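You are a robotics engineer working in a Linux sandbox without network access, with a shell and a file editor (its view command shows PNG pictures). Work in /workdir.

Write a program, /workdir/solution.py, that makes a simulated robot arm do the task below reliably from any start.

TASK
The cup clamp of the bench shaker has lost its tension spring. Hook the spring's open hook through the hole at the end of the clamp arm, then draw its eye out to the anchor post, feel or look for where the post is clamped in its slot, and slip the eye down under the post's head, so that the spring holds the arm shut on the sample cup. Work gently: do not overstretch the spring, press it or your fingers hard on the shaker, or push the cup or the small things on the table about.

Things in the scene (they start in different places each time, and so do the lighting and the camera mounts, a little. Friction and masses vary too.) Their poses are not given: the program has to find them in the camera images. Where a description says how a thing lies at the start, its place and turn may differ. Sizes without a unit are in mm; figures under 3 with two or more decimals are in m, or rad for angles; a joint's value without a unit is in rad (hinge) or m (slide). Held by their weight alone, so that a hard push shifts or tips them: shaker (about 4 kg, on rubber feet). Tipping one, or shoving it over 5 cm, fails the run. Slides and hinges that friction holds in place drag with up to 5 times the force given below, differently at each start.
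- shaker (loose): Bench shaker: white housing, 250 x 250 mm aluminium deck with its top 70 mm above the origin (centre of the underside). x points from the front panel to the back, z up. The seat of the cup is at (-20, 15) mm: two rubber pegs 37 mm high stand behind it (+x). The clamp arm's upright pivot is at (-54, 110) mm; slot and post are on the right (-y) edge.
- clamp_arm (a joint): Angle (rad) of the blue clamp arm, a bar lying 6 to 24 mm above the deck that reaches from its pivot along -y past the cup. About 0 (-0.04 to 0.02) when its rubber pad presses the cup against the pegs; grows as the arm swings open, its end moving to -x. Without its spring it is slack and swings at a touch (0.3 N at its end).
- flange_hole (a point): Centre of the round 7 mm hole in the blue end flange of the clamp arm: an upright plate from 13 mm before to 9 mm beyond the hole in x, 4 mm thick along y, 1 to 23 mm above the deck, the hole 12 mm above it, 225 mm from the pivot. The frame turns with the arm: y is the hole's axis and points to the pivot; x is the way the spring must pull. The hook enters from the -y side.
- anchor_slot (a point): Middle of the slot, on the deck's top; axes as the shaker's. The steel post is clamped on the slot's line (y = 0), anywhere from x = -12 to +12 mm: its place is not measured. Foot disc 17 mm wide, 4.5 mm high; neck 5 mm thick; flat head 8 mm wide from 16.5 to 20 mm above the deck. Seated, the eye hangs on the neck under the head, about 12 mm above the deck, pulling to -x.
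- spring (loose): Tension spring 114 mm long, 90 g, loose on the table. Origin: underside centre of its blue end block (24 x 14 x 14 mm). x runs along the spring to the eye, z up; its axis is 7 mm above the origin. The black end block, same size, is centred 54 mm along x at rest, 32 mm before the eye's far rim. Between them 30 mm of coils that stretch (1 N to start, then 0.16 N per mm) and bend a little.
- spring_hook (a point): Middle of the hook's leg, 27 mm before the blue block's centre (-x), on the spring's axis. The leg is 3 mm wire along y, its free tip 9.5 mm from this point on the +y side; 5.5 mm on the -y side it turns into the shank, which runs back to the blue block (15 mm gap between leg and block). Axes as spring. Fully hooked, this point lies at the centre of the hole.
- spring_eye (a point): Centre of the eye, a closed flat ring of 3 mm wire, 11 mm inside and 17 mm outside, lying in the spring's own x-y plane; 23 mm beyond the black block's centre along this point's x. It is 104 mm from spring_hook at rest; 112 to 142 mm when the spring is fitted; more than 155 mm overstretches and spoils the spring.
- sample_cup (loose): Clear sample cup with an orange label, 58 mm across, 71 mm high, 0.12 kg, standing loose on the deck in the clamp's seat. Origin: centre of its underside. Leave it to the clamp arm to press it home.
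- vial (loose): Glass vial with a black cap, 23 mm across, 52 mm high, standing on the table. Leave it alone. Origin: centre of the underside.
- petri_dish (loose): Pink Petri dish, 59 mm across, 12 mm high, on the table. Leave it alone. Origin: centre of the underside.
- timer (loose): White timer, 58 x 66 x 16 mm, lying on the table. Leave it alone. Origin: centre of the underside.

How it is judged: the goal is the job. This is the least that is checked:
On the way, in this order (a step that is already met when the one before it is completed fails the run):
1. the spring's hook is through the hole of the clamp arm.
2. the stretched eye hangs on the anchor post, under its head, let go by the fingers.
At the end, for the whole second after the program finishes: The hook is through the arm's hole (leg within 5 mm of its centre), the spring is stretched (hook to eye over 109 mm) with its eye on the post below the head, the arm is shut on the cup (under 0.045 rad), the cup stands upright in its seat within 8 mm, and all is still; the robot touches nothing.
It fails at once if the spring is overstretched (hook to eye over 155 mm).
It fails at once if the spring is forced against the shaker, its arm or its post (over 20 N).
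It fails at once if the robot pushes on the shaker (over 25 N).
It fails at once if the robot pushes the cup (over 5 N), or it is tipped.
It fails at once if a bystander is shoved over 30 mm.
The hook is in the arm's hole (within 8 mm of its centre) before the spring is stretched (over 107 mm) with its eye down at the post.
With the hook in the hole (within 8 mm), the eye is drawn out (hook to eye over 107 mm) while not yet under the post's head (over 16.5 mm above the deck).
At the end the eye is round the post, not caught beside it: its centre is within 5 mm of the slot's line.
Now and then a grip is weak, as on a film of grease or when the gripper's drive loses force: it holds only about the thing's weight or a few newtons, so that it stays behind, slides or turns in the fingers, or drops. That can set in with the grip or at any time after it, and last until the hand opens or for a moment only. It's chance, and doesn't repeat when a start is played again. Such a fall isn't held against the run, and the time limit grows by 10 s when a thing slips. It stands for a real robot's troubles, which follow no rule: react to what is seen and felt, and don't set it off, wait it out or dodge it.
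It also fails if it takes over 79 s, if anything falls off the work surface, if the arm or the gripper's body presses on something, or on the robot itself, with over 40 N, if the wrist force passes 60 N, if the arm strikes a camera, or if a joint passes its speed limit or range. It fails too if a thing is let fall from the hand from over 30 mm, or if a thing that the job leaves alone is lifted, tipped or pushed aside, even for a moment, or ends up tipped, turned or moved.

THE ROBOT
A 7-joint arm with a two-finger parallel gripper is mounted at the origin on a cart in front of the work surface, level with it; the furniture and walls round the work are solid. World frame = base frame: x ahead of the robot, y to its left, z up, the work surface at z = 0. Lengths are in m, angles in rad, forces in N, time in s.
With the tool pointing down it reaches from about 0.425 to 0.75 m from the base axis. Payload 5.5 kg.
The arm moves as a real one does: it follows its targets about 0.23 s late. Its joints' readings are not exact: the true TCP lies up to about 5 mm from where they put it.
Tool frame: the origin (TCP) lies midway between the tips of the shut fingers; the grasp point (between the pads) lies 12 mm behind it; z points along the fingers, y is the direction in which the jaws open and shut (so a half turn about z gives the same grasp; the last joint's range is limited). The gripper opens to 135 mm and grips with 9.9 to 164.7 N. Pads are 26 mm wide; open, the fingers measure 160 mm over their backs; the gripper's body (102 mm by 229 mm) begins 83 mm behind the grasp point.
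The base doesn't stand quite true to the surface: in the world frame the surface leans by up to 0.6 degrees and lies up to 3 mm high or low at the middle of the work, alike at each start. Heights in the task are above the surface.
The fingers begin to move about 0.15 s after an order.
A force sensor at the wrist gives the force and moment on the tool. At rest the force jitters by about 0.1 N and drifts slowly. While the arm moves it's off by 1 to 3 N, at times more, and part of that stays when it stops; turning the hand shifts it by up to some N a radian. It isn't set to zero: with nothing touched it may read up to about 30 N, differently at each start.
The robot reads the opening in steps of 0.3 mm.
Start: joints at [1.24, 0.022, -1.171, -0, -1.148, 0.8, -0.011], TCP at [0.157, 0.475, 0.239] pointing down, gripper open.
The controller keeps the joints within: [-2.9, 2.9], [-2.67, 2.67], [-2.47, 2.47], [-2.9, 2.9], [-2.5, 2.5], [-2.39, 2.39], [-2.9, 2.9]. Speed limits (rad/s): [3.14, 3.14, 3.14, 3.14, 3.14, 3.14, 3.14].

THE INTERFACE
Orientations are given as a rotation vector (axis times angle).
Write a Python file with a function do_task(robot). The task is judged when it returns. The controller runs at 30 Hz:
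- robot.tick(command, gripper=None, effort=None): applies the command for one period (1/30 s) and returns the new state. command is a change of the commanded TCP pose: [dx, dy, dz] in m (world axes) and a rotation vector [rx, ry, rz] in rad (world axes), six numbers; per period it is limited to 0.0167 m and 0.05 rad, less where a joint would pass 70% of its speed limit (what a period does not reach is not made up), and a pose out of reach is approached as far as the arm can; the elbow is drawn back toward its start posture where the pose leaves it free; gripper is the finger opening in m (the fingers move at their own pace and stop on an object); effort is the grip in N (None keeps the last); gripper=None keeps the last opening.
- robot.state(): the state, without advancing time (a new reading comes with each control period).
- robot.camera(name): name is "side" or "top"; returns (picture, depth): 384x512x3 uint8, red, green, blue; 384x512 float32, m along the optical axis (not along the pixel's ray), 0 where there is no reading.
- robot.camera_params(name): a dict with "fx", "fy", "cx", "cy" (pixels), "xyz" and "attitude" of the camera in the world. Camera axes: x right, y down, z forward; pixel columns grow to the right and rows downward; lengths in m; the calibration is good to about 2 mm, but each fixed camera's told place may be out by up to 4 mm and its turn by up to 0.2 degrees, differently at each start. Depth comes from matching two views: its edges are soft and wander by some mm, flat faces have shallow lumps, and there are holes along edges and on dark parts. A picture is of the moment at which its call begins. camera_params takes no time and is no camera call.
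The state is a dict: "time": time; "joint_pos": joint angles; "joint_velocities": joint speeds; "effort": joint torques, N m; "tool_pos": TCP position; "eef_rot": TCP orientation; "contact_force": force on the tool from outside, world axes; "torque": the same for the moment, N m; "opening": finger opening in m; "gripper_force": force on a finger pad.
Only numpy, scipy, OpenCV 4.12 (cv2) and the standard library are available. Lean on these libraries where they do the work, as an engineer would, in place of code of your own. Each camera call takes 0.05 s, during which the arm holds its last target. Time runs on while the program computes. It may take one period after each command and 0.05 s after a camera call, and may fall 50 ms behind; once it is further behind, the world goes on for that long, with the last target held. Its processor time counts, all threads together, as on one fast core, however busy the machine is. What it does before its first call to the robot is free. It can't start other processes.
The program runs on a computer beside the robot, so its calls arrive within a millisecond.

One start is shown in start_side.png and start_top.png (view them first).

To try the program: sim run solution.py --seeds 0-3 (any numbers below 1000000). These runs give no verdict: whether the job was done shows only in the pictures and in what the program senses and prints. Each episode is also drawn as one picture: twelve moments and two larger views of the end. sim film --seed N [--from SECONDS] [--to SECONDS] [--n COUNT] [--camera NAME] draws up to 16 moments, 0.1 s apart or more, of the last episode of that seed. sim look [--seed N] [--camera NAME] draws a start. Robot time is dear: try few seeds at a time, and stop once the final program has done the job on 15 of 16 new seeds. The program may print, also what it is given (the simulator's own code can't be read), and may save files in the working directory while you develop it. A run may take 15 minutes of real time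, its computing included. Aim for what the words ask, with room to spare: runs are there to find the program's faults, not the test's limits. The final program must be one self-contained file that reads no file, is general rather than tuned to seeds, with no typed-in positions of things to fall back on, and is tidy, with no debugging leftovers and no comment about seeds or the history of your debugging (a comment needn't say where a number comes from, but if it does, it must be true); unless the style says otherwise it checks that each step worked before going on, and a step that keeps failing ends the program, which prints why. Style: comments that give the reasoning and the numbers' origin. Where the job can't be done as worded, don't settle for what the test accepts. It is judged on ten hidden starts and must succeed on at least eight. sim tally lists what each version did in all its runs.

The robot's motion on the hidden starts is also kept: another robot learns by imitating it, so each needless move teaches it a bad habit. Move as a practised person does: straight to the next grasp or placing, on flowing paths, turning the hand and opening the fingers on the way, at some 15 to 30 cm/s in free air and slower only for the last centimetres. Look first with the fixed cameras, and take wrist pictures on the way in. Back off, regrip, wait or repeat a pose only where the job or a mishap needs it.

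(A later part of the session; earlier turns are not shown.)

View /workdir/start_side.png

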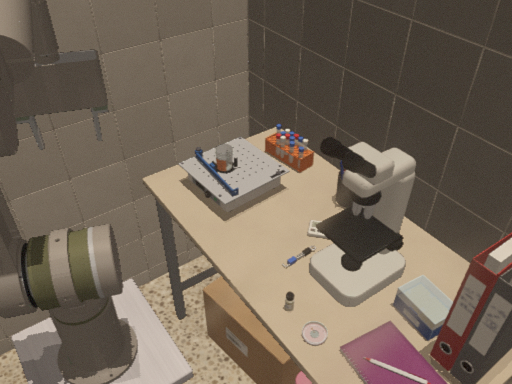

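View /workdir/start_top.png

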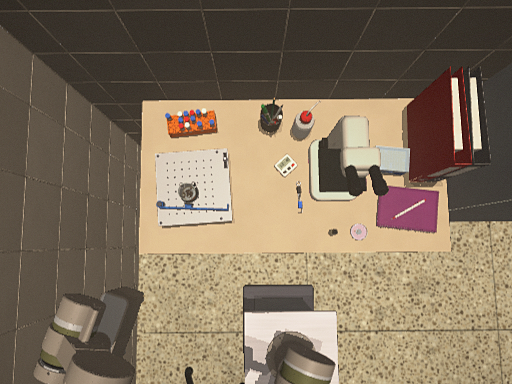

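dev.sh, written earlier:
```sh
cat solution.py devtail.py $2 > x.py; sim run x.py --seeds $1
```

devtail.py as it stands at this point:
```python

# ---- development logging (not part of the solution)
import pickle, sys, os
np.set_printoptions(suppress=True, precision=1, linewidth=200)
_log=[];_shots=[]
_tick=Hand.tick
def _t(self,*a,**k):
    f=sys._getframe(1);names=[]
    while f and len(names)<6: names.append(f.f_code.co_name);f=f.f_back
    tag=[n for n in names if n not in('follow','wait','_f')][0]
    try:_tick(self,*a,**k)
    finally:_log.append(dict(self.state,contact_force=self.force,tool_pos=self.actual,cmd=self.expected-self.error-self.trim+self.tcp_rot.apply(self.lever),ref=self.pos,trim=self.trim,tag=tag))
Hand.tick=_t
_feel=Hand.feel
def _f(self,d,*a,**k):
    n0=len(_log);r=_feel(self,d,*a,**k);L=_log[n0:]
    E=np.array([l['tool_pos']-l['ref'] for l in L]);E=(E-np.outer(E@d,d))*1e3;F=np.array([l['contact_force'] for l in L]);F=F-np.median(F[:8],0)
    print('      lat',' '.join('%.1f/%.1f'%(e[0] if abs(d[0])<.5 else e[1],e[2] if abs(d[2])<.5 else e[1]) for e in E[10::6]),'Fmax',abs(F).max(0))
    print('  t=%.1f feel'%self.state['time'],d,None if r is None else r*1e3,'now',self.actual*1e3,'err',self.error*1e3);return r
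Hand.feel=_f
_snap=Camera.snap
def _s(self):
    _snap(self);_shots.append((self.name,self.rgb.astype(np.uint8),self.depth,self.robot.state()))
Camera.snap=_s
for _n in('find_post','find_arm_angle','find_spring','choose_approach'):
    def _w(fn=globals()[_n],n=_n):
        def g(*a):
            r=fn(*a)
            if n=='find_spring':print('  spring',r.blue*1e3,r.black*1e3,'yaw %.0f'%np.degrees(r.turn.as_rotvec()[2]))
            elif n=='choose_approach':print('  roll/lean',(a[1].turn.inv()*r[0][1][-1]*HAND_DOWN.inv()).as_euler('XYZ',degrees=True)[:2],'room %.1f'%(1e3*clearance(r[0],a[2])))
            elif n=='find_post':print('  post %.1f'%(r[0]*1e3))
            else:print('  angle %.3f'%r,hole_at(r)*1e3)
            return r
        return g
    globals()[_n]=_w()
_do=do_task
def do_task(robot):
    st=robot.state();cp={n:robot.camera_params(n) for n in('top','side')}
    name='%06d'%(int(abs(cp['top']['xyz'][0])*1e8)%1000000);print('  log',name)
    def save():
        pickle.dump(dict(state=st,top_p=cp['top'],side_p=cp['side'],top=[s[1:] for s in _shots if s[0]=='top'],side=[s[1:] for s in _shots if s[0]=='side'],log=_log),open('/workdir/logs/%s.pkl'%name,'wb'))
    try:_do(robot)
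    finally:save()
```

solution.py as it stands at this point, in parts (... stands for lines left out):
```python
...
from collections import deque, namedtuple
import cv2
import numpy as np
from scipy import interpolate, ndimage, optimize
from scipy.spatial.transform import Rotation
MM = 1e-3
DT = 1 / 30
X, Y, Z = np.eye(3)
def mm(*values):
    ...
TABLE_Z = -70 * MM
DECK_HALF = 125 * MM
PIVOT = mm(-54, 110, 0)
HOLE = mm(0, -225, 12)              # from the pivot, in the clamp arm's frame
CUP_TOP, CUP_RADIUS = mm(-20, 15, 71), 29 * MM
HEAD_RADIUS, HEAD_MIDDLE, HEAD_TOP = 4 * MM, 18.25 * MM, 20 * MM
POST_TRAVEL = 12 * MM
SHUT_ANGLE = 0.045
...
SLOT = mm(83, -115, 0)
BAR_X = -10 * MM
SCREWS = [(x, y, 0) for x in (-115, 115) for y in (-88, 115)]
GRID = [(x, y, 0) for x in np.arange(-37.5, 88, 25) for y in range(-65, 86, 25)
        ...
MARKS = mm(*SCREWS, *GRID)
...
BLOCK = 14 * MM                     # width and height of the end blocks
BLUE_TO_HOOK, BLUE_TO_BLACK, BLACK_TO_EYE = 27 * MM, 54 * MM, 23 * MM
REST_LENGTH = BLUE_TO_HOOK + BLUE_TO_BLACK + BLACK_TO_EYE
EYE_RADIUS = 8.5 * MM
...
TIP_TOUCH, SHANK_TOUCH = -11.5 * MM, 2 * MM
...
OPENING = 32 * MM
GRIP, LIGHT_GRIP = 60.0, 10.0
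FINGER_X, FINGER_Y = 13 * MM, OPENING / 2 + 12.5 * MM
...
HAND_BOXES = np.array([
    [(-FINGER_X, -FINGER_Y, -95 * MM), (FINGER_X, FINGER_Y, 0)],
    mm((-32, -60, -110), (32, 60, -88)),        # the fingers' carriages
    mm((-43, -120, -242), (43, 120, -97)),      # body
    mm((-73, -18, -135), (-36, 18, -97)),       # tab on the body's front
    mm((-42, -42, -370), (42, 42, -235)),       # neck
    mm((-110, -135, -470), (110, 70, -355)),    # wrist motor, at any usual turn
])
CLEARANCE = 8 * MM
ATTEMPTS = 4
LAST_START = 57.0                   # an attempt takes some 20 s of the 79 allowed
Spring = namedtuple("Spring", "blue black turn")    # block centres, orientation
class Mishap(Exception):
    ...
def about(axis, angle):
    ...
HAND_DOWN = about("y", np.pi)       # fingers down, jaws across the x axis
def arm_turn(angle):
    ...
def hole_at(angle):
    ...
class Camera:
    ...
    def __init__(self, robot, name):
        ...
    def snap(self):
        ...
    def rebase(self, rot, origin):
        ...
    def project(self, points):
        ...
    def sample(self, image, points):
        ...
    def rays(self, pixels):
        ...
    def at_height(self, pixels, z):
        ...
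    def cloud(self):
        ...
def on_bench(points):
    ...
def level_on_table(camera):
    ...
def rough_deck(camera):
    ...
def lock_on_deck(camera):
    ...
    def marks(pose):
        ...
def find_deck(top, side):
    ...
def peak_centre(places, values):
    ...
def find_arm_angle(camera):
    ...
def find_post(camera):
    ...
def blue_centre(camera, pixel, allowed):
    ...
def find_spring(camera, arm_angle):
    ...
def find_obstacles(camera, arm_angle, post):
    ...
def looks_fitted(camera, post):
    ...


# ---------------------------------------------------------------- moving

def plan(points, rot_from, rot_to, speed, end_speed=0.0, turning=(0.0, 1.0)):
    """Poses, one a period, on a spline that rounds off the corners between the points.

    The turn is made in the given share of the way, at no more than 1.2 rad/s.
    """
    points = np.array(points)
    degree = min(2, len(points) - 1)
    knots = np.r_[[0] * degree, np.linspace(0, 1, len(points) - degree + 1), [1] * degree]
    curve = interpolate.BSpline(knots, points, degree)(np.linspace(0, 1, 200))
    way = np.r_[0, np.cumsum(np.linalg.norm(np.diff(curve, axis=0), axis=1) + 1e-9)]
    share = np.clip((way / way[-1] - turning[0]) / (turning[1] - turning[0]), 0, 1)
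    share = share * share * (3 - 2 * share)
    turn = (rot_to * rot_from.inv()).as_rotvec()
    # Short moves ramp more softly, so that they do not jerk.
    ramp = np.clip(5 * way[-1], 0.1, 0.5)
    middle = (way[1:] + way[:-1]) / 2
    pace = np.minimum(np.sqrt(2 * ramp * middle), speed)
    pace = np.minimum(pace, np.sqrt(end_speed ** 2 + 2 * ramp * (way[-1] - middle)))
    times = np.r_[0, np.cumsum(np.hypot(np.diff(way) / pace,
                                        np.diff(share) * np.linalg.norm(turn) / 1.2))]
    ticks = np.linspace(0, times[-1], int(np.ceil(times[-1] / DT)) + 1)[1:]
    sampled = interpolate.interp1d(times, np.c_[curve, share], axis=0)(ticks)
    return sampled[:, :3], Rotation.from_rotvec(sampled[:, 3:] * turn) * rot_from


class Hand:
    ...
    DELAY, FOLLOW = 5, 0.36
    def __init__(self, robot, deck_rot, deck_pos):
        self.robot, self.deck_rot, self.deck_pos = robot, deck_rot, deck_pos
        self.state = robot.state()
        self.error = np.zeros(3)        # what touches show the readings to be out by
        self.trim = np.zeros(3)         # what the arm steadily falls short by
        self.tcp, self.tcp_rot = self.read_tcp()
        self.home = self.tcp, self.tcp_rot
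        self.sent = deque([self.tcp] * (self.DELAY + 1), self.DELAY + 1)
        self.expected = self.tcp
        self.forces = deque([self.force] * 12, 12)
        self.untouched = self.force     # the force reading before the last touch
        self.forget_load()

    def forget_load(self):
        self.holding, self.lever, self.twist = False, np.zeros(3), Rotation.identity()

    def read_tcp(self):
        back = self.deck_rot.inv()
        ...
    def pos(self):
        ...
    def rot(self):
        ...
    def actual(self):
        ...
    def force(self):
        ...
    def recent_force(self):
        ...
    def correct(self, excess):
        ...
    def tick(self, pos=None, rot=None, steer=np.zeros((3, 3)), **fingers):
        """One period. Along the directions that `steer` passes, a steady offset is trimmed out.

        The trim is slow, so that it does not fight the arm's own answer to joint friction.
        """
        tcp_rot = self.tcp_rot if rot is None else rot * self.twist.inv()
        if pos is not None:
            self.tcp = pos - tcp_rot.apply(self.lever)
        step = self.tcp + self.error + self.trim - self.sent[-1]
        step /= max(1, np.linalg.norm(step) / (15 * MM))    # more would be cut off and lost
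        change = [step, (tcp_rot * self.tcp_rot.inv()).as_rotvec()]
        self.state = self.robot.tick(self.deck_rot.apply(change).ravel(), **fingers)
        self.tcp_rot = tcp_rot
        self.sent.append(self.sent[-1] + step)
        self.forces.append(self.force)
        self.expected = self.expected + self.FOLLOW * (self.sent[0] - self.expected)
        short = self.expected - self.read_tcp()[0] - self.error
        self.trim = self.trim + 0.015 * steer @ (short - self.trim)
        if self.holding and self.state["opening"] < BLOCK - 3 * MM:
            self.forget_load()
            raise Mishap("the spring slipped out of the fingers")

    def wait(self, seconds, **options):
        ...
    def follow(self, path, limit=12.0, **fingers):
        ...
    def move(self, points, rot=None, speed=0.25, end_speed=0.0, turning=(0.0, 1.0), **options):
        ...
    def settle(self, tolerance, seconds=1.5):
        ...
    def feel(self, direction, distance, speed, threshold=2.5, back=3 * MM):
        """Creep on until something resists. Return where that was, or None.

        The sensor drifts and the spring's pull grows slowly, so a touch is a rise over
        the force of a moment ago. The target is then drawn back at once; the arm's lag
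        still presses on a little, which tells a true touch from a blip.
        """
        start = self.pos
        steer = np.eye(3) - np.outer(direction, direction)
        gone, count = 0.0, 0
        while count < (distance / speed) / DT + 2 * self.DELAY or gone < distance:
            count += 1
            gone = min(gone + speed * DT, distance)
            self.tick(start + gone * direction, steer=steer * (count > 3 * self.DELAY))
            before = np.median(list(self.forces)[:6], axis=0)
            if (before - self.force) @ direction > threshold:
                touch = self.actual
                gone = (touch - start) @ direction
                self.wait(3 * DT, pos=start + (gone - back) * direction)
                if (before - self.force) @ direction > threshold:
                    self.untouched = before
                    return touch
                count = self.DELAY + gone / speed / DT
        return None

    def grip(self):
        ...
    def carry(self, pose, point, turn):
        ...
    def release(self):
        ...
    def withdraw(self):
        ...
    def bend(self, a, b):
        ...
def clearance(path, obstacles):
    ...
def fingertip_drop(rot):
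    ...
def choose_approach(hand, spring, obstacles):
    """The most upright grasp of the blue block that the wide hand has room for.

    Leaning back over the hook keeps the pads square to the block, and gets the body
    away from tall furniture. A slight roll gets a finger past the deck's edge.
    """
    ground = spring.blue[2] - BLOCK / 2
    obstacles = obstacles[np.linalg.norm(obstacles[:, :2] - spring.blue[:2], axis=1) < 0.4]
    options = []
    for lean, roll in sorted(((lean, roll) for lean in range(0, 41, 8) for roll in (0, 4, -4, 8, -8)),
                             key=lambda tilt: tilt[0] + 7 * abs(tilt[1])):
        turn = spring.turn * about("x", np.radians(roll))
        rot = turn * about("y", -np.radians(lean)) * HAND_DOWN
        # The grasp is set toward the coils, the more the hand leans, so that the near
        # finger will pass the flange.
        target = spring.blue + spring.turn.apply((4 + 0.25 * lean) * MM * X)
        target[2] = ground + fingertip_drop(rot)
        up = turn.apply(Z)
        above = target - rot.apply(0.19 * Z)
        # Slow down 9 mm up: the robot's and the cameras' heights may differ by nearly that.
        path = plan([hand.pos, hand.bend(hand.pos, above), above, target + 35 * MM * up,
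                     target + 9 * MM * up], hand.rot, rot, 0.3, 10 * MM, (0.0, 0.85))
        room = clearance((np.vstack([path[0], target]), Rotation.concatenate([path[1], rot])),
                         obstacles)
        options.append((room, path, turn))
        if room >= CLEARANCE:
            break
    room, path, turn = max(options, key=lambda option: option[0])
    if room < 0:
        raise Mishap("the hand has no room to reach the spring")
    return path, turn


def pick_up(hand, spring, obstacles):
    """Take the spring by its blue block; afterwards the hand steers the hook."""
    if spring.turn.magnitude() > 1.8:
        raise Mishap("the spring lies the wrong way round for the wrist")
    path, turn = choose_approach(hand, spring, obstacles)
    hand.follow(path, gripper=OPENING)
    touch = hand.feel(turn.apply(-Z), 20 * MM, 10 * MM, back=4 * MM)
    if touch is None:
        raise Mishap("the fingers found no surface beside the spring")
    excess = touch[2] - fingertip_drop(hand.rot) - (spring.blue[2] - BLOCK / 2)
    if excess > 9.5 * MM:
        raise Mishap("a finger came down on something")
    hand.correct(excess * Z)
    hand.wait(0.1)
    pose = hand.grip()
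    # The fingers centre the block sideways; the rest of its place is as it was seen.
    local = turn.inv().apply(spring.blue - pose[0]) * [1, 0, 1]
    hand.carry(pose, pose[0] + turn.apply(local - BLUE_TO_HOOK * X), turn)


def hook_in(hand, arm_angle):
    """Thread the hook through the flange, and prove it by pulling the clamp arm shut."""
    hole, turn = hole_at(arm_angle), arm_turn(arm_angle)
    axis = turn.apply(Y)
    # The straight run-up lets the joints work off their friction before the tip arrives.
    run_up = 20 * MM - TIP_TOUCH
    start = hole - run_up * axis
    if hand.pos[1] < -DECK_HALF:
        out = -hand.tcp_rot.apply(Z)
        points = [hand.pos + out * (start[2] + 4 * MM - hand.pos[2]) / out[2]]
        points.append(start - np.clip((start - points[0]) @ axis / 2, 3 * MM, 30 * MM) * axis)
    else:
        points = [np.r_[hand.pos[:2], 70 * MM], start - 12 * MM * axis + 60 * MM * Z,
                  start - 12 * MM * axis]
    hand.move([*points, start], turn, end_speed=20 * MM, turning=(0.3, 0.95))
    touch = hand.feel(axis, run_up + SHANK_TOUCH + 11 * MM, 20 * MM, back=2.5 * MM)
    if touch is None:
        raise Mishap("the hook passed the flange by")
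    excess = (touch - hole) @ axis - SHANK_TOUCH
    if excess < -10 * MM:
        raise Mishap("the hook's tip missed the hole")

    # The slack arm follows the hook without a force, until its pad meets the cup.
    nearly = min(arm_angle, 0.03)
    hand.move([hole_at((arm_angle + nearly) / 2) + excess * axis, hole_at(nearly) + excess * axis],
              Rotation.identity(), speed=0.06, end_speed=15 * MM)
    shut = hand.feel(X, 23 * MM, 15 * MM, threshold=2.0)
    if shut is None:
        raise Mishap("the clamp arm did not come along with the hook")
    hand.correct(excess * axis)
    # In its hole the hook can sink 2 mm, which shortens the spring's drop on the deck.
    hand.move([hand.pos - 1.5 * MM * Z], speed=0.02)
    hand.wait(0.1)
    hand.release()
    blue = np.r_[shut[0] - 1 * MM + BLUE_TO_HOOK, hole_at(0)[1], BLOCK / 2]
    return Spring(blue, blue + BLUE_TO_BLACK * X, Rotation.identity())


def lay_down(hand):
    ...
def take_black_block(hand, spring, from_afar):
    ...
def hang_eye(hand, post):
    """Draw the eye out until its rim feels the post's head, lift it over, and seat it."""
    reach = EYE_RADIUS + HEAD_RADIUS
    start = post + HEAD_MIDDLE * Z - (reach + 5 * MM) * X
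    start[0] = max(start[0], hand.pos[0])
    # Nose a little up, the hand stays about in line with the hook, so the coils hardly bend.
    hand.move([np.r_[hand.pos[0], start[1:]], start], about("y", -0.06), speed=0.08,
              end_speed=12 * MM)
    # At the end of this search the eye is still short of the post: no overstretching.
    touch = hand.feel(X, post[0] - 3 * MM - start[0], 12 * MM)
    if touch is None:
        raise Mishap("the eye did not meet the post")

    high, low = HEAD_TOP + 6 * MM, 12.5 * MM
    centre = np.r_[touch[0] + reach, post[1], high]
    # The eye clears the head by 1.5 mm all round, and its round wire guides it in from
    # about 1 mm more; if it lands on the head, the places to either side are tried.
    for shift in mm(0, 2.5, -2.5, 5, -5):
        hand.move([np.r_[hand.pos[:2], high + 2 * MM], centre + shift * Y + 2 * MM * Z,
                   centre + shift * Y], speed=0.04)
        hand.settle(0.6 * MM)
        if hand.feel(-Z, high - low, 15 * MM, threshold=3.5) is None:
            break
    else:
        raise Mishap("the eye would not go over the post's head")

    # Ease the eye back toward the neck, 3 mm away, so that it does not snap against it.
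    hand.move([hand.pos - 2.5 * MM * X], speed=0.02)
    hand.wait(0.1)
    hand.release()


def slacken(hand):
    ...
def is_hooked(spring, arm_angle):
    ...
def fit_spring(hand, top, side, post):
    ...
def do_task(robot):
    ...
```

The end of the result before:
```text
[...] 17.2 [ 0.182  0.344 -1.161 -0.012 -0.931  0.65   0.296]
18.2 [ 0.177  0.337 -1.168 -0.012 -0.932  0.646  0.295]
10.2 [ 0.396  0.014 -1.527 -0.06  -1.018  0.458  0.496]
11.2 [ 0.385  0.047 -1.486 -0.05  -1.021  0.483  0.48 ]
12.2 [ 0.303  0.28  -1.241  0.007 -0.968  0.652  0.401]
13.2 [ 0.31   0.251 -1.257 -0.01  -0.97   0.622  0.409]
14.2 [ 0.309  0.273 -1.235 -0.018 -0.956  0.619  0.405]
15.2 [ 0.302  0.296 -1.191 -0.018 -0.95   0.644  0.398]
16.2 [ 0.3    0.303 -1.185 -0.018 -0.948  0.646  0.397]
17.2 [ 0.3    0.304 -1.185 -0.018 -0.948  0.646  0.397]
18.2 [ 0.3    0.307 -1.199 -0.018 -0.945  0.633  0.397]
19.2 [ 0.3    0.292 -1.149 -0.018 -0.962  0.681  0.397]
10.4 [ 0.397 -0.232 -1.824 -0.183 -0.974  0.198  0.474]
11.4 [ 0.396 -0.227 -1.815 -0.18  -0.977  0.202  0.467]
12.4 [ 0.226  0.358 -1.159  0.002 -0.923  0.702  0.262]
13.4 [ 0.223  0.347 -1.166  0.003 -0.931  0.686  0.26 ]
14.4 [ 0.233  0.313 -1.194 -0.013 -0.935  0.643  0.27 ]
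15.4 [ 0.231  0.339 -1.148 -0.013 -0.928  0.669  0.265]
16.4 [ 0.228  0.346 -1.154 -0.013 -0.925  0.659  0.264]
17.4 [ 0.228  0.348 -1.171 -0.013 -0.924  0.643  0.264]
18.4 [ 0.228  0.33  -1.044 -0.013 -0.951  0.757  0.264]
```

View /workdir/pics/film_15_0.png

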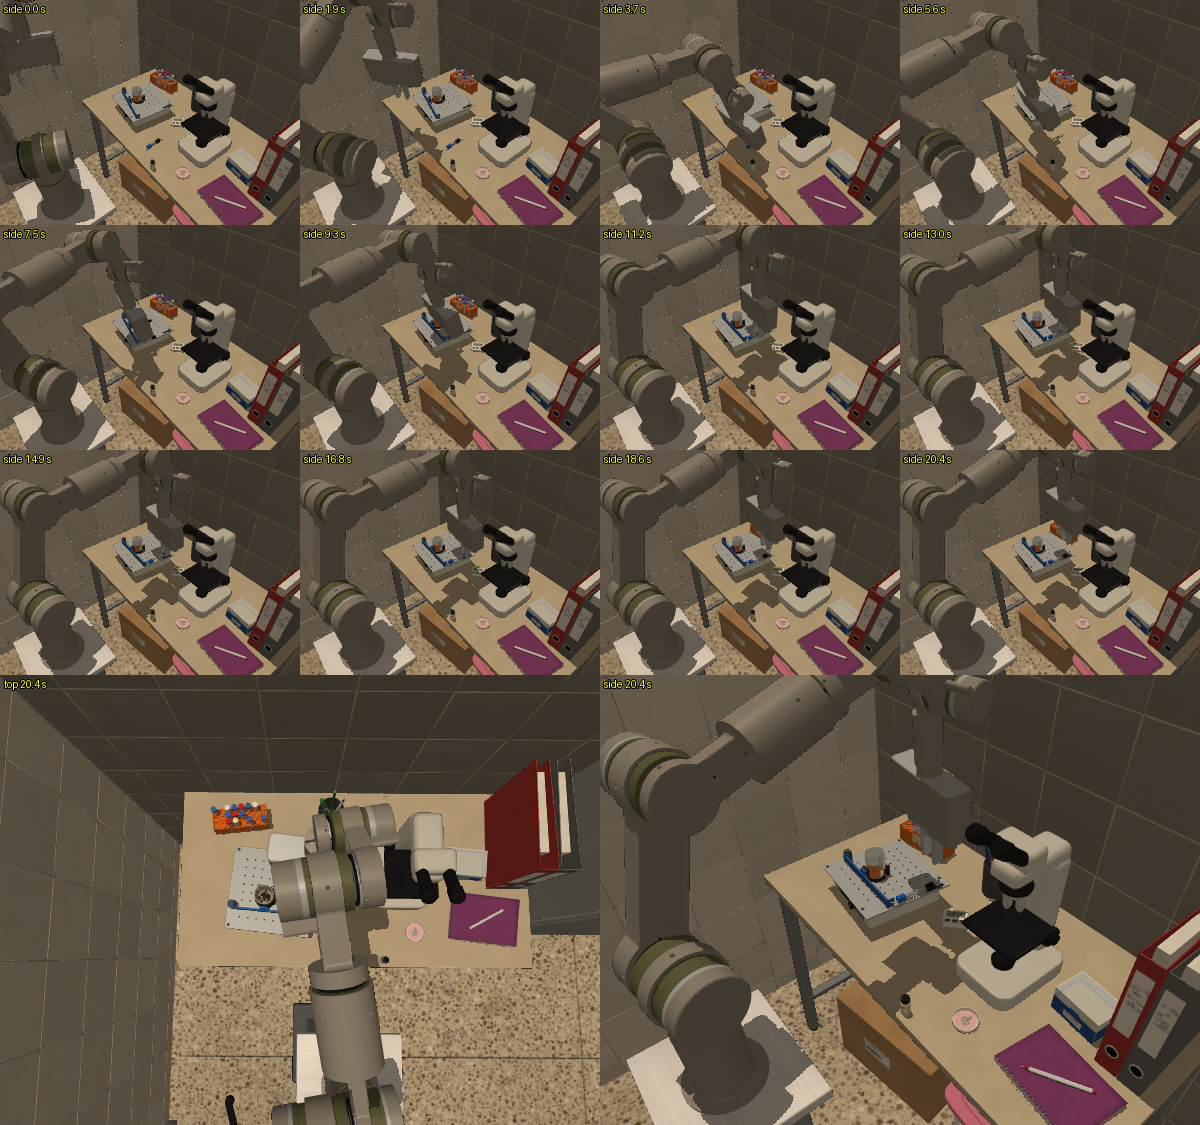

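```bash
cd /workdir; python3 - <<'E'
s=open('solution.py').read()
def rep(a,b):
    global s
    assert s.count(a)==1,a
    s=s.replace(a,b)
rep('''        self.holding, self.lever, self.twist = False, np.zeros(3), Rotation.identity()
''','''        self.holding, self.lever, self.twist = False, np.zeros(3), Rotation.identity()
        self.unstretched = None         # the force reading before the spring was stretched
        self.load_trim = np.zeros(3)    # what the arm falls short by under the spring's pull
''')
rep('''        """One period. Along the directions that `steer` passes, a steady offset is trimmed out.

        The trim is slow, so that it does not fight the arm's own answer to joint friction.
        """''','''        """One period. Along the directions that `steer` passes, a steady offset is trimmed out.

        That trim is slow, so as not to fight the arm, which works off its joint friction
        by itself. Under a load of over some 5 N it stops doing so and sticks within several
        millimetres, so a quick trim takes over while the spring pulls that hard.
        """''')
rep("step = self.tcp + self.error + self.trim - self.sent[-1]","step = self.tcp + self.error + self.trim + self.load_trim - self.sent[-1]")
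rep('''        self.trim = self.trim + 0.015 * steer @ (short - self.trim)
''','''        short -= self.trim + self.load_trim
        if self.unstretched is None:
            self.trim = self.trim + 0.015 * steer @ short
        else:
            gain = np.interp(np.linalg.norm(self.recent_force() - self.unstretched), [4, 5.5], [0.03, 0.15])
            self.load_trim = np.clip(self.load_trim + gain * short, -6 * MM, 6 * MM)
''')
rep('''        while count < (distance / speed) / DT + 2 * self.DELAY or gone < distance:
''','''        while ((self.actual - start) @ direction < distance - 0.7 * MM
               and count * DT < distance / speed + 1.5):
''')
rep('''                count = self.DELAY + gone / speed / DT
''','')
rep("shut[0] - 1 * MM + BLUE_TO_HOOK","hook_x + BLUE_TO_HOOK")
rep('''    hand.wait(0.1)
    hand.release()
    blue =''','''    hand.wait(0.1)
    hook_x = hand.pos[0]
    hand.release()
    blue =''')
rep('''    start = post + HEAD_MIDDLE * Z - (reach + 5 * MM) * X''','''    hand.unstretched = hand.recent_force()
    start = post + HEAD_MIDDLE * Z - (reach + 4.5 * MM) * X''')
rep('''speed=0.08,
              end_speed=12 * MM)''','''speed=0.05,
              end_speed=7 * MM)''')
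rep("post[0] - 3 * MM - start[0], 12 * MM)","post[0] - 3 * MM - start[0], 7 * MM, back=4 * MM)")
rep('''        if hand.feel(-Z, high - low, 15 * MM, threshold=3.5) is None:
            break
''','''        hand.feel(-Z, high - low, 15 * MM, threshold=3.5)
        if hand.actual[2] < low + 2 * MM:
            break
''')
rep("np.linalg.norm(turn) / 1.2","np.linalg.norm(turn) / 1.0")
rep("no more than 1.2 rad/s","no more than 1 rad/s")
open('solution.py','w').write(s)
s=open('devtail.py').read()
s=s.replace("-self.trim+self.tcp","-self.trim-self.load_trim+self.tcp").replace("trim=self.trim,","trim=self.trim+self.load_trim,")
open('devtail.py','w').write(s)
import pickle,numpy as np
for n in('747702','438509','436526','766587','970951'):
  d=pickle.load(open(f'logs/{n}.pkl','rb'));V=np.array([l['joint_velocities'] for l in d['log']]);i=abs(V).max(1).argmax();Q=np.array([l['joint_pos'] for l in d['log']]);print(n,d['log'][i]['time'],V[i].round(2),Q.min(0).round(2),Q.max(0).round(2))
E
sh dev.sh 0,2,10,19 2>&1 | cut -c1-220
```

```text
747702 5.6 [ 0.57  0.45  0.33 -0.33  0.19  0.16  1.23] [-0.03 -0.62 -2.11 -0.17 -1.32  0.13 -0.1 ] [ 1.24  0.34 -0.99  0.03 -0.93  0.81  0.7 ]
438509 6.125 [ 0.52 -0.09  0.   -0.11 -0.06  0.03  0.8 ] [ 0.07 -0.21 -1.71 -0.08 -1.22  0.31 -0.1 ] [ 1.24  0.31 -1.03  0.01 -0.94  0.8   0.69]
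436526 6.1917 [ 0.68 -0.01 -0.01 -0.65 -0.   -0.02  1.93] [-0.21 -0.54 -1.96 -0.27 -1.24  0.12 -1.09] [ 1.24  0.37 -0.99  0.31 -0.92  0.81  0.73]
766587 5.4 [ 0.43 -0.2   0.03 -0.34 -0.15  0.1   1.01] [ 0.05 -0.16 -1.73 -0.02 -1.21  0.39 -0.1 ] [ 1.24  0.1  -1.17  0.15 -1.03  0.8   0.58]
970951 11.9833 [-0.09  1.2   1.29  0.09  0.1   1.02 -0.11] [ 0.12 -0.49 -1.98 -0.19 -1.23  0.08 -0.08] [ 1.24  0.3  -1.04  0.01 -0.92  0.8   0.63]
seed 0: ran (23.22 s, 0.1 s of it while the program computed)
  peaks (forces smoothed over 0.04 s; joint_speed as a share of its limit): {'wrist_N': 15.88, 'joint_speed': 0.37}
  printed:
      log 747702
      post 92.2
      angle 0.157 [ -89.1 -112.2   12. ]
      spring [-112.7 -250.3  -63. ] [ -59.4 -241.6  -63. ] yaw 9
      roll/lean [ -0. -16.] room 26.4
          lat -0.0/-0.3 0.1/-0.2 0.3/-0.2 Fmax [ 5.6  0.9 14.2]
      t=4.3 feel [ 0.  0. -1.] [-104.6 -249.2  -61.5] now [-104.5 -249.2  -61.7] err [0. 0. 0.]
          lat -0.9/1.4 -0.4/0.7 -0.1/0.5 -0.0/0.4 0.1/0.4 0.0/0.4 0.1/0.3 Fmax [0.9 5.4 1. ]
      t=7.8 feel [0.2 1.  0. ] [ -89.7 -116.2   12.2] now [ -89.7 -116.1   12.1] err [0.  0.  4.9]
          lat -0.3/0.2 0.1/0.2 0.5/0.3 0.7/0.3 Fmax [5.4 1.8 1.8]
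      t=9.7 feel [1. 0. 0.] [ -49.7 -120.1   12.3] now [ -48.9 -120.1   12.1] err [0.  0.  4.9]
          lat -0.6/1.1 0.1/-0.1 0.6/-0.2 Fmax [7.7 4.2 3.5]
      t=13.8 feel [1. 0. 0.] [  79.4 -114.4   18.2] now [  79.6 -114.3   17.9] err [-0.9 -5.9  4.9]
          lat -0.4/0.0 0.1/0.2 0.3/0.2 0.2/0.4 0.3/0.3 Fmax [4.3 8.  5.3]
      t=16.7 feel [-0. -0. -1.] [  92.1 -114.7   19.1] now [  92.1 -114.7   18.8] err [-0.9 -5.9  4.9]
          lat -0.2/-0.1 -0.2/-0.0 -1.5/-0.4 -1.7/-0.4 -0.7/-0.1 -0.3/0.0 -0.2/0.0 Fmax [0.6 1.  1.5]
      t=20.0 feel [-0. -0. -1.] None now [  91.7 -112.5   13.1] err [-0.9 -5.9  4.9]
      angle -0.025 [ -48.3 -114.9   12. ]
    The spring is fitted.
seed 2: ran (22.17 s, 0.22 s of it while the program computed)
  peaks (forces smoothed over 0.04 s; joint_speed as a share of its limit): {'wrist_N': 15.69, 'joint_speed': 0.25}
  printed:
      log 438509
      post 87.4
      angle 0.137 [ -84.8 -112.9   12. ]
      spring [   2.9 -273.5  -63. ] [  56.9 -273.7  -63. ] yaw -0
      roll/lean [-0. -8.] room 8.0
          lat 0.1/0.2 0.2/0.3 0.1/0.3 0.1/0.3 0.1/0.3 Fmax [ 4.8  1.  15. ]
      t=5.0 feel [ 0.  0. -1.] [   9.  -273.2  -67.9] now [   9.  -273.2  -67.9] err [0. 0. 0.]
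          lat -0.3/1.4 -0.2/0.7 -0.1/0.5 -0.0/0.4 0.0/0.4 0.0/0.3 0.0/0.3 Fmax [1.2 5.9 1.2]
      t=8.5 feel [0.1 1.  0. ] [ -85.2 -116.1   12.3] now [ -85.3 -115.9   12.1] err [0.  0.  0.3]
          lat 0.3/0.4 0.3/0.3 0.3/0.3 0.2/0.2 0.2/0.1 Fmax [4.  2.  1.9]
      t=10.4 feel [1. 0. 0.] [ -49.3 -119.9   12.1] now [ -48.6 -119.8   12.1] err [0.  0.  0.3]
          lat -0.4/0.7 0.3/0.6 1.3/0.2 2.0/0.1 Fmax [6.1 3.6 1.5]
      t=14.8 feel [1. 0. 0.] [  77.7 -113.3   18.4] now [  77.9 -113.4   18.4] err [-0.7 -5.2  0.3]
          lat 0.0/-0.3 0.4/-0.2 -0.0/-0.4 0.1/-0.3 0.2/-0.3 0.2/-0.3 0.3/-0.3 0.3/-0.3 0.3/-0.3 0.3/-0.3 0.3/-0.3 Fmax [1.7 1.4 1.4]
      t=18.9 feel [-0. -0. -1.] None now [  90.5 -115.3   13.7] err [-0.7 -5.2  0.3]
      angle -0.023 [ -48.9 -114.9   12. ]
    The spring is fitted.
seed 10: ran (20.87 s, 0.09 s of it while the program computed)
  peaks (forces smoothed over 0.04 s; joint_speed as a share of its limit): {'wrist_N': 12.1, 'joint_speed': 0.32}
  printed:
      log 791691
      post 73.9
      angle 0.131 [ -83.4 -113.1   12. ]
      spring [  54.6 -181.4  -63. ] [ 105.9 -164.4  -63. ] yaw 18
      roll/lean [ 0. -8.] room 14.2
          lat 0.2/-0.3 0.3/-0.2 0.2/-0.2 0.3/-0.2 Fmax [ 4.1  0.8 12.5]
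      t=4.3 feel [ 0.  0. -1.] [  60.6 -179.7  -65. ] now [  60.7 -179.7  -65.1] err [0. 0. 0.]
          lat 0.1/2.6 -1.5/2.0 -2.0/-1.5 0.4/-0.7 1.0/0.2 0.5/0.5 0.3/0.5 Fmax [1.3 5.3 1.6]
      t=7.8 feel [0.1 1.  0. ] [ -83.7 -117.4   12.5] now [ -83.8 -117.2   12.4] err [0.  0.  3.2]
          lat 0.2/0.5 0.2/0.5 0.3/0.4 0.3/0.4 0.3/0.4 Fmax [3.5 1.  1.3]
      t=9.9 feel [1. 0. 0.] [ -47.7 -120.9   12.4] now [ -47.  -120.8   12.2] err [0.  0.  3.2]
          lat -0.0/-0.1 -0.3/-0.1 -0.2/0.1 1.1/0.2 1.3/0.3 Fmax [7.2 2.8 1.8]
      t=14.1 feel [1. 0. 0.] [  64.9 -113.8   18.4] now [  65.  -114.2   18.2] err [-0.8 -6.3  3.2]
          lat -0.0/-0.6 0.5/-0.5 0.1/-0.6 -0.3/0.2 Fmax [1.  1.7 1.2]
      t=17.6 feel [-0. -0. -1.] None now [  77.1 -114.6   13.1] err [-0.8 -6.3  3.2]
      angle -0.019 [ -49.8 -115.    12. ]
    The spring is fitted.
seed 19: ran (22.04 s, 0.09 s of it while the program computed)
  peaks (forces smoothed over 0.04 s; joint_speed as a share of its limit): {'wrist_N': 17.67, 'joint_speed': 0.31}
  printed:
      log 946238
      post 87.9
      angle 0.115 [ -79.9 -113.5   12. ]
      spring [ -72.9 -304.7  -63. ] [ -21.5 -288.3  -63. ] yaw 18
      roll/lean [0. 0.] room 27.2
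          lat 0.2/-0.0 0.1/0.1 0.1/0.1 0.1/0.2 Fmax [ 3.6  1.3 18.2]
      t=4.4 feel [ 0.  0. -1.] [ -69.  -303.3  -67.3] now [ -69.  -303.3  -67.3] err [0. 0. 0.]
          lat -0.1/1.4 -0.3/0.7 -0.2/0.5 -0.2/0.4 -0.2/0.4 -0.1/0.4 -0.2/0.3 -0.4/0.3 Fmax [1.1 7.8 2. ]
      t=8.2 feel [0.1 1.  0. ] [ -80.2 -114.2   12.3] now [ -80.9 -113.7   12.1] err [0.  0.  2.7]
          lat 2.6/0.2 2.6/0.1 2.6/0.1 2.6/0.2 2.5/0.1 1.9/0.0 Fmax [3.  7.8 2.6]
      t=10.3 feel [1. 0. 0.] [ -48.1 -115.2   12. ] now [ -46.4 -115.7   12. ] err [0.  0.  2.7]
          lat -0.2/0.8 0.8/1.0 2.2/0.5 2.9/0.2 Fmax [5.  3.3 1.3]
      t=14.5 feel [1. 0. 0.] [  77.5 -112.3   18.4] now [  77.5 -112.7   18.3] err [-0.3 -2.7  2.7]
          lat 0.2/-0.4 0.5/-0.3 -0.1/-0.5 0.2/-0.5 0.2/-0.5 0.2/-0.5 0.3/-0.5 0.3/-0.5 0.3/-0.4 0.4/-0.5 0.3/-0.4 Fmax [0.7 0.6 0.8]
      t=18.8 feel [-0. -0. -1.] None now [  90.3 -115.4   14.3] err [-0.3 -2.7  2.7]
      angle -0.027 [ -47.9 -114.9   12. ]
    The spring is fitted.
seed 0 drawn, picture: /workdir/pics/film_19_0.png
seed 2 drawn, picture: /workdir/pics/film_19_2.png
seed 10 drawn, picture: /workdir/pics/film_19_10.png
seed 19 drawn, picture: /workdir/pics/film_19_19.png
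4 run
```

```bash
cd /workdir; python3 - <<'E'
s=open('solution.py').read()
def rep(a,b):
    global s
    assert s.count(a)==1,a
    s=s.replace(a,b)
rep('''        self.unstretched = None         # the force reading before the spring was stretched
        self.load_trim = np.zeros(3)    # what the arm falls short by under the spring's pull
''','''        self.stretching = self.pressing = False
        self.load_trim = np.zeros(3)    # what the arm falls short by under load
''')
rep("# the force reading before the last touch","# the force reading before the last touch or stretch")
rep("so a quick trim takes over while the spring pulls that hard.","so a quick trim takes over during a touch and under the spring's pull.")
rep('''        if self.unstretched is None:
            self.trim = self.trim + 0.015 * steer @ short
        else:
            gain = np.interp(np.linalg.norm(self.recent_force() - self.unstretched), [4, 5.5], [0.03, 0.15])
            self.load_trim = np.clip(self.load_trim + gain * short, -6 * MM, 6 * MM)
''','''        load = np.linalg.norm(self.recent_force() - self.untouched)
        self.pressing = self.pressing and load > 2.5
        if self.stretching or self.pressing:
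            gain = np.interp(load, [4, 5.5], [0.03, 0.15])
            self.load_trim = np.clip(self.load_trim + gain * short, -9 * MM, 9 * MM)
        else:
            self.trim = self.trim + 0.015 * steer @ short
            self.load_trim = np.zeros(3)
''')
rep('''                    self.untouched = before
''','''                    if not self.stretching:
                        self.untouched, self.pressing = before, True
''')
rep("    hand.unstretched = hand.recent_force()\n","    hand.untouched, hand.stretching = hand.recent_force(), True\n")
rep("hand.rot, rot, 0.3, 10 * MM, (0.0, 0.85))","hand.rot, rot, 0.3, 8 * MM, (0.0, 0.85))")
rep("20 * MM, 10 * MM, back=4 * MM)","20 * MM, 8 * MM, back=4 * MM)")
open('solution.py','w').write(s)
E
cat > inj1.py <<'E'
_hi=hook_in
def hook_in(hand,a):
    r=_hi(hand,a);l=[l for l in _log if l['tag']=='release' and l['opening']<.0145][-1]
    print('  believed blue',r.blue*1e3,'tcp at release',l['tool_pos']*1e3,l['ref']*1e3);raise Mishap('test')
E
sh dev.sh 0,19,16 inj1.py 2>&1 | cut -c1-220
```

```text
seed 0: ran (27.52 s, 0.15 s of it while the program computed)
  peaks (forces smoothed over 0.04 s; joint_speed as a share of its limit): {'wrist_N': 10.13, 'joint_speed': 0.37}
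  printed:
      log 747702
      post 92.2
      angle 0.157 [ -89.1 -112.2   12. ]
      spring [-112.7 -250.3  -63. ] [ -59.4 -241.6  -63. ] yaw 9
      roll/lean [ -0. -16.] room 26.4
          lat -0.0/-0.3 0.1/-0.2 0.1/-0.2 Fmax [4.1 0.6 9.9]
      t=4.4 feel [ 0.  0. -1.] [-104.6 -249.2  -61.4] now [-104.5 -249.2  -61.5] err [0. 0. 0.]
          lat -1.0/1.7 -0.4/0.7 -0.1/0.5 -0.0/0.4 -0.0/0.4 0.1/0.4 0.1/0.3 Fmax [1.  6.3 1.6]
      t=8.0 feel [0.2 1.  0. ] [ -89.6 -115.6   12.3] now [ -89.7 -115.5   12.1] err [0. 0. 5.]
          lat -0.3/0.2 0.1/0.2 0.5/0.3 0.7/0.3 Fmax [3.4 1.7 1. ]
      t=9.8 feel [1. 0. 0.] [ -50.1 -119.6   12.3] now [ -49.2 -119.5   12.2] err [0. 0. 5.]
      believed blue [ -25.2 -115.     7. ] tcp at release [ -14.5 -114.9    8.3] [ -16.8 -114.9    7.1]
    Attempt 1, at 10.4 s: test.
      angle -0.012 [ -51.2 -115.    12. ]
      spring [ -23.4 -115.7    7. ] [  30.6 -116.2    7. ] yaw -1
          lat -0.1/1.3 0.8/2.0 1.5/1.0 1.8/0.4 1.9/0.1 Fmax [5.8 3.6 2.7]
      t=21.5 feel [1. 0. 0.] [  81.7 -113.1   18.4] now [  81.8 -112.9   18.3] err [-0.8 -5.3  5. ]
          lat 0.0/0.1 0.4/0.2 -0.2/-0.0 -0.0/-0.0 0.0/0.0 Fmax [1.  0.6 1.1]
      t=24.3 feel [-0. -0. -1.] None now [  94.2 -115.    13.2] err [-0.8 -5.3  5. ]
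      angle -0.024 [ -48.6 -114.9   12. ]
    The spring is fitted.
seed 19: ran (27.66 s, 0.06 s of it while the program computed)
  peaks (forces smoothed over 0.04 s; joint_speed as a share of its limit): {'wrist_N': 15.02, 'joint_speed': 0.31}
  printed:
      log 946238
      post 87.9
      angle 0.115 [ -79.9 -113.5   12. ]
      spring [ -72.9 -304.7  -63. ] [ -21.5 -288.3  -63. ] yaw 18
      roll/lean [-0.  0.] room 27.2
          lat 0.2/-0.0 0.1/0.1 0.1/0.1 0.1/0.2 0.1/0.2 Fmax [ 4.1  1.6 14.9]
      t=4.5 feel [ 0.  0. -1.] [ -69.  -303.4  -67.3] now [ -69.1 -303.3  -67.3] err [0. 0. 0.]
          lat -0.2/1.6 -0.3/0.8 -0.2/0.5 -0.2/0.5 -0.2/0.4 -0.2/0.4 -0.2/0.3 -0.4/0.2 Fmax [ 1.2 10.9  2.7]
      t=8.3 feel [0.1 1.  0. ] [ -80.4 -113.9   12.2] now [ -81.3 -113.5   12.1] err [0.  0.  2.7]
          lat 0.6/0.3 0.5/0.3 0.5/0.2 0.5/0.2 0.4/0.2 Fmax [3.4 1.8 1.2]
      t=10.4 feel [1. 0. 0.] [ -47.1 -116.9   12.2] now [ -46.5 -116.9   12.1] err [0.  0.  2.7]
      believed blue [ -22.8 -115.     7. ] tcp at release [ -16.9 -116.4    3.9] [ -18.6 -114.9    3.5]
    Attempt 1, at 11.0 s: test.
      angle -0.017 [ -50.1 -115.    12. ]
      spring [ -23.1 -116.1    7. ] [  30.9 -117.1    7. ] yaw -1
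          lat -0.1/0.4 1.1/2.7 2.1/1.5 2.1/0.8 Fmax [7.  4.1 3.1]
      t=21.3 feel [1. 0. 0.] [  76.6 -112.8   19.2] now [  76.8 -112.9   19. ] err [-0.3 -2.4  2.7]
          lat 0.3/-0.5 0.6/-0.3 -0.0/-0.6 0.2/-0.5 0.2/-0.5 Fmax [0.7 0.8 1. ]
      t=24.4 feel [-0. -0. -1.] None now [  89.4 -115.5   13.2] err [-0.3 -2.4  2.7]
      angle -0.027 [ -47.9 -114.9   12. ]
    The spring is fitted.
seed 16: ran (55.27 s, 0.43 s of it while the program computed)
  peaks (forces smoothed over 0.04 s; joint_speed as a share of its limit): {'wrist_N': 15.43, 'joint_speed': 0.69}
  printed:
      log 436526
      post 72.0
      angle 0.140 [ -85.4 -112.8   12. ]
      spring [ -17.8 -208.4  -63. ] [  18.4 -168.4  -63. ] yaw 48
      roll/lean [ -8. -24.] room 2.7
          lat -0.0/-0.5 0.2/0.1 0.2/0.4 0.1/0.7 0.1/0.9 0.1/1.2 Fmax [3.8 2.  7.6]
      t=4.8 feel [ 0.1 -0.1 -1. ] [ -11.  -199.8  -60.2] now [ -10.9 -199.7  -60.5] err [0. 0. 0.]
    Attempt 1, at 5.9 s: the spring slipped out of the fingers.
      angle 0.140 [ -85.4 -112.8   12. ]
      spring [ -42.2 -217.9  -63. ] [   0.2 -184.4  -63. ] yaw 38
      roll/lean [ -8. -24.] room 13.5
          lat -0.0/-0.5 0.0/0.0 0.1/0.3 0.0/0.6 0.0/1.0 -0.1/1.3 0.1/1.3 Fmax [3.6 1.9 7.2]
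      t=15.0 feel [ 0.1 -0.1 -1. ] [ -34.3 -210.4  -61. ] now [ -34.2 -210.4  -61.2] err [0.  0.  0.6]
    Attempt 2, at 16.2 s: the spring slipped out of the fingers.
      angle 0.140 [ -85.4 -112.8   12. ]
      spring [ -76.9 -225.5  -63. ] [ -29.7 -199.3  -63. ] yaw 29
      roll/lean [  0. -32.] room 19.6
          lat -0.3/-0.7 -0.1/-0.2 0.0/-0.1 0.1/-0.0 0.0/0.1 0.0/0.2 Fmax [5.9 2.6 9.8]
      t=25.3 feel [ 0.  0. -1.] [ -66.3 -219.3  -63.1] now [ -66.2 -219.3  -63.2] err [0.  0.  0.4]
          lat -2.5/1.9 -2.7/0.6 -2.6/0.2 -2.4/0.1 -2.2/0.1 -1.9/0.1 -1.8/0.0 -1.6/0.1 -1.5/0.1 -1.3/0.0 -1.3/-0.1 Fmax [1.4 4.5 1.3]
      t=29.7 feel [0.1 1.  0. ] [ -86.2 -108.9   12. ] now [ -86.1 -108.8   11.9] err [0.  0.  0.4]
    Attempt 3, at 34.3 s: the hand or the spring ran into something.
      angle 0.087 [ -73.6 -114.1   12. ]
      spring [  4.1 -85.9   7. ] [ 58.  -82.9   7. ] yaw 3
      roll/lean [-0.  0.] room 9.8
          lat -2.0/-3.2 -2.0/-3.2 -1.9/-3.2 -1.8/-3.1 Fmax [1.7 1.1 9.1]
      t=43.2 feel [ 0.  0. -1.] [  6.3 -88.8   3.7] now [  6.3 -88.8   3.6] err [0.  0.  0.4]
          lat 0.2/4.6 -1.0/1.5 -2.3/-1.2 -2.5/-2.4 0.0/-0.8 1.0/-0.1 -0.2/0.2 -0.5/0.3 -0.6/0.3 -0.6/0.2 -0.9/0.2 Fmax [1.  7.8 2. ]
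      t=47.3 feel [0.1 1.  0. ] [ -73.7 -108.9   12.3] now [ -74.  -108.4   12.2] err [0.  0.  4.1]
          lat -5.3/0.2 -4.7/0.2 -4.6/0.2 -4.5/0.1 Fmax [3.5 2.4 1.2]
      t=49.0 feel [1. 0. 0.] [ -50.8 -116.2   12.1] now [ -50.2 -116.2   12.1] err [0.  0.  4.1]
      believed blue [ -27.1 -115.     7. ] tcp at release [ -23.6 -118.8    4. ] [ -23.7 -114.9    3.7]
    Attempt 4, at 49.6 s: test.
    Giving up: 4 attempts failed.
seed 0 drawn, picture: /workdir/pics/film_22_0.png
seed 16 drawn, picture: /workdir/pics/film_22_16.png
seed 19 drawn, picture: /workdir/pics/film_22_19.png
3 run
```

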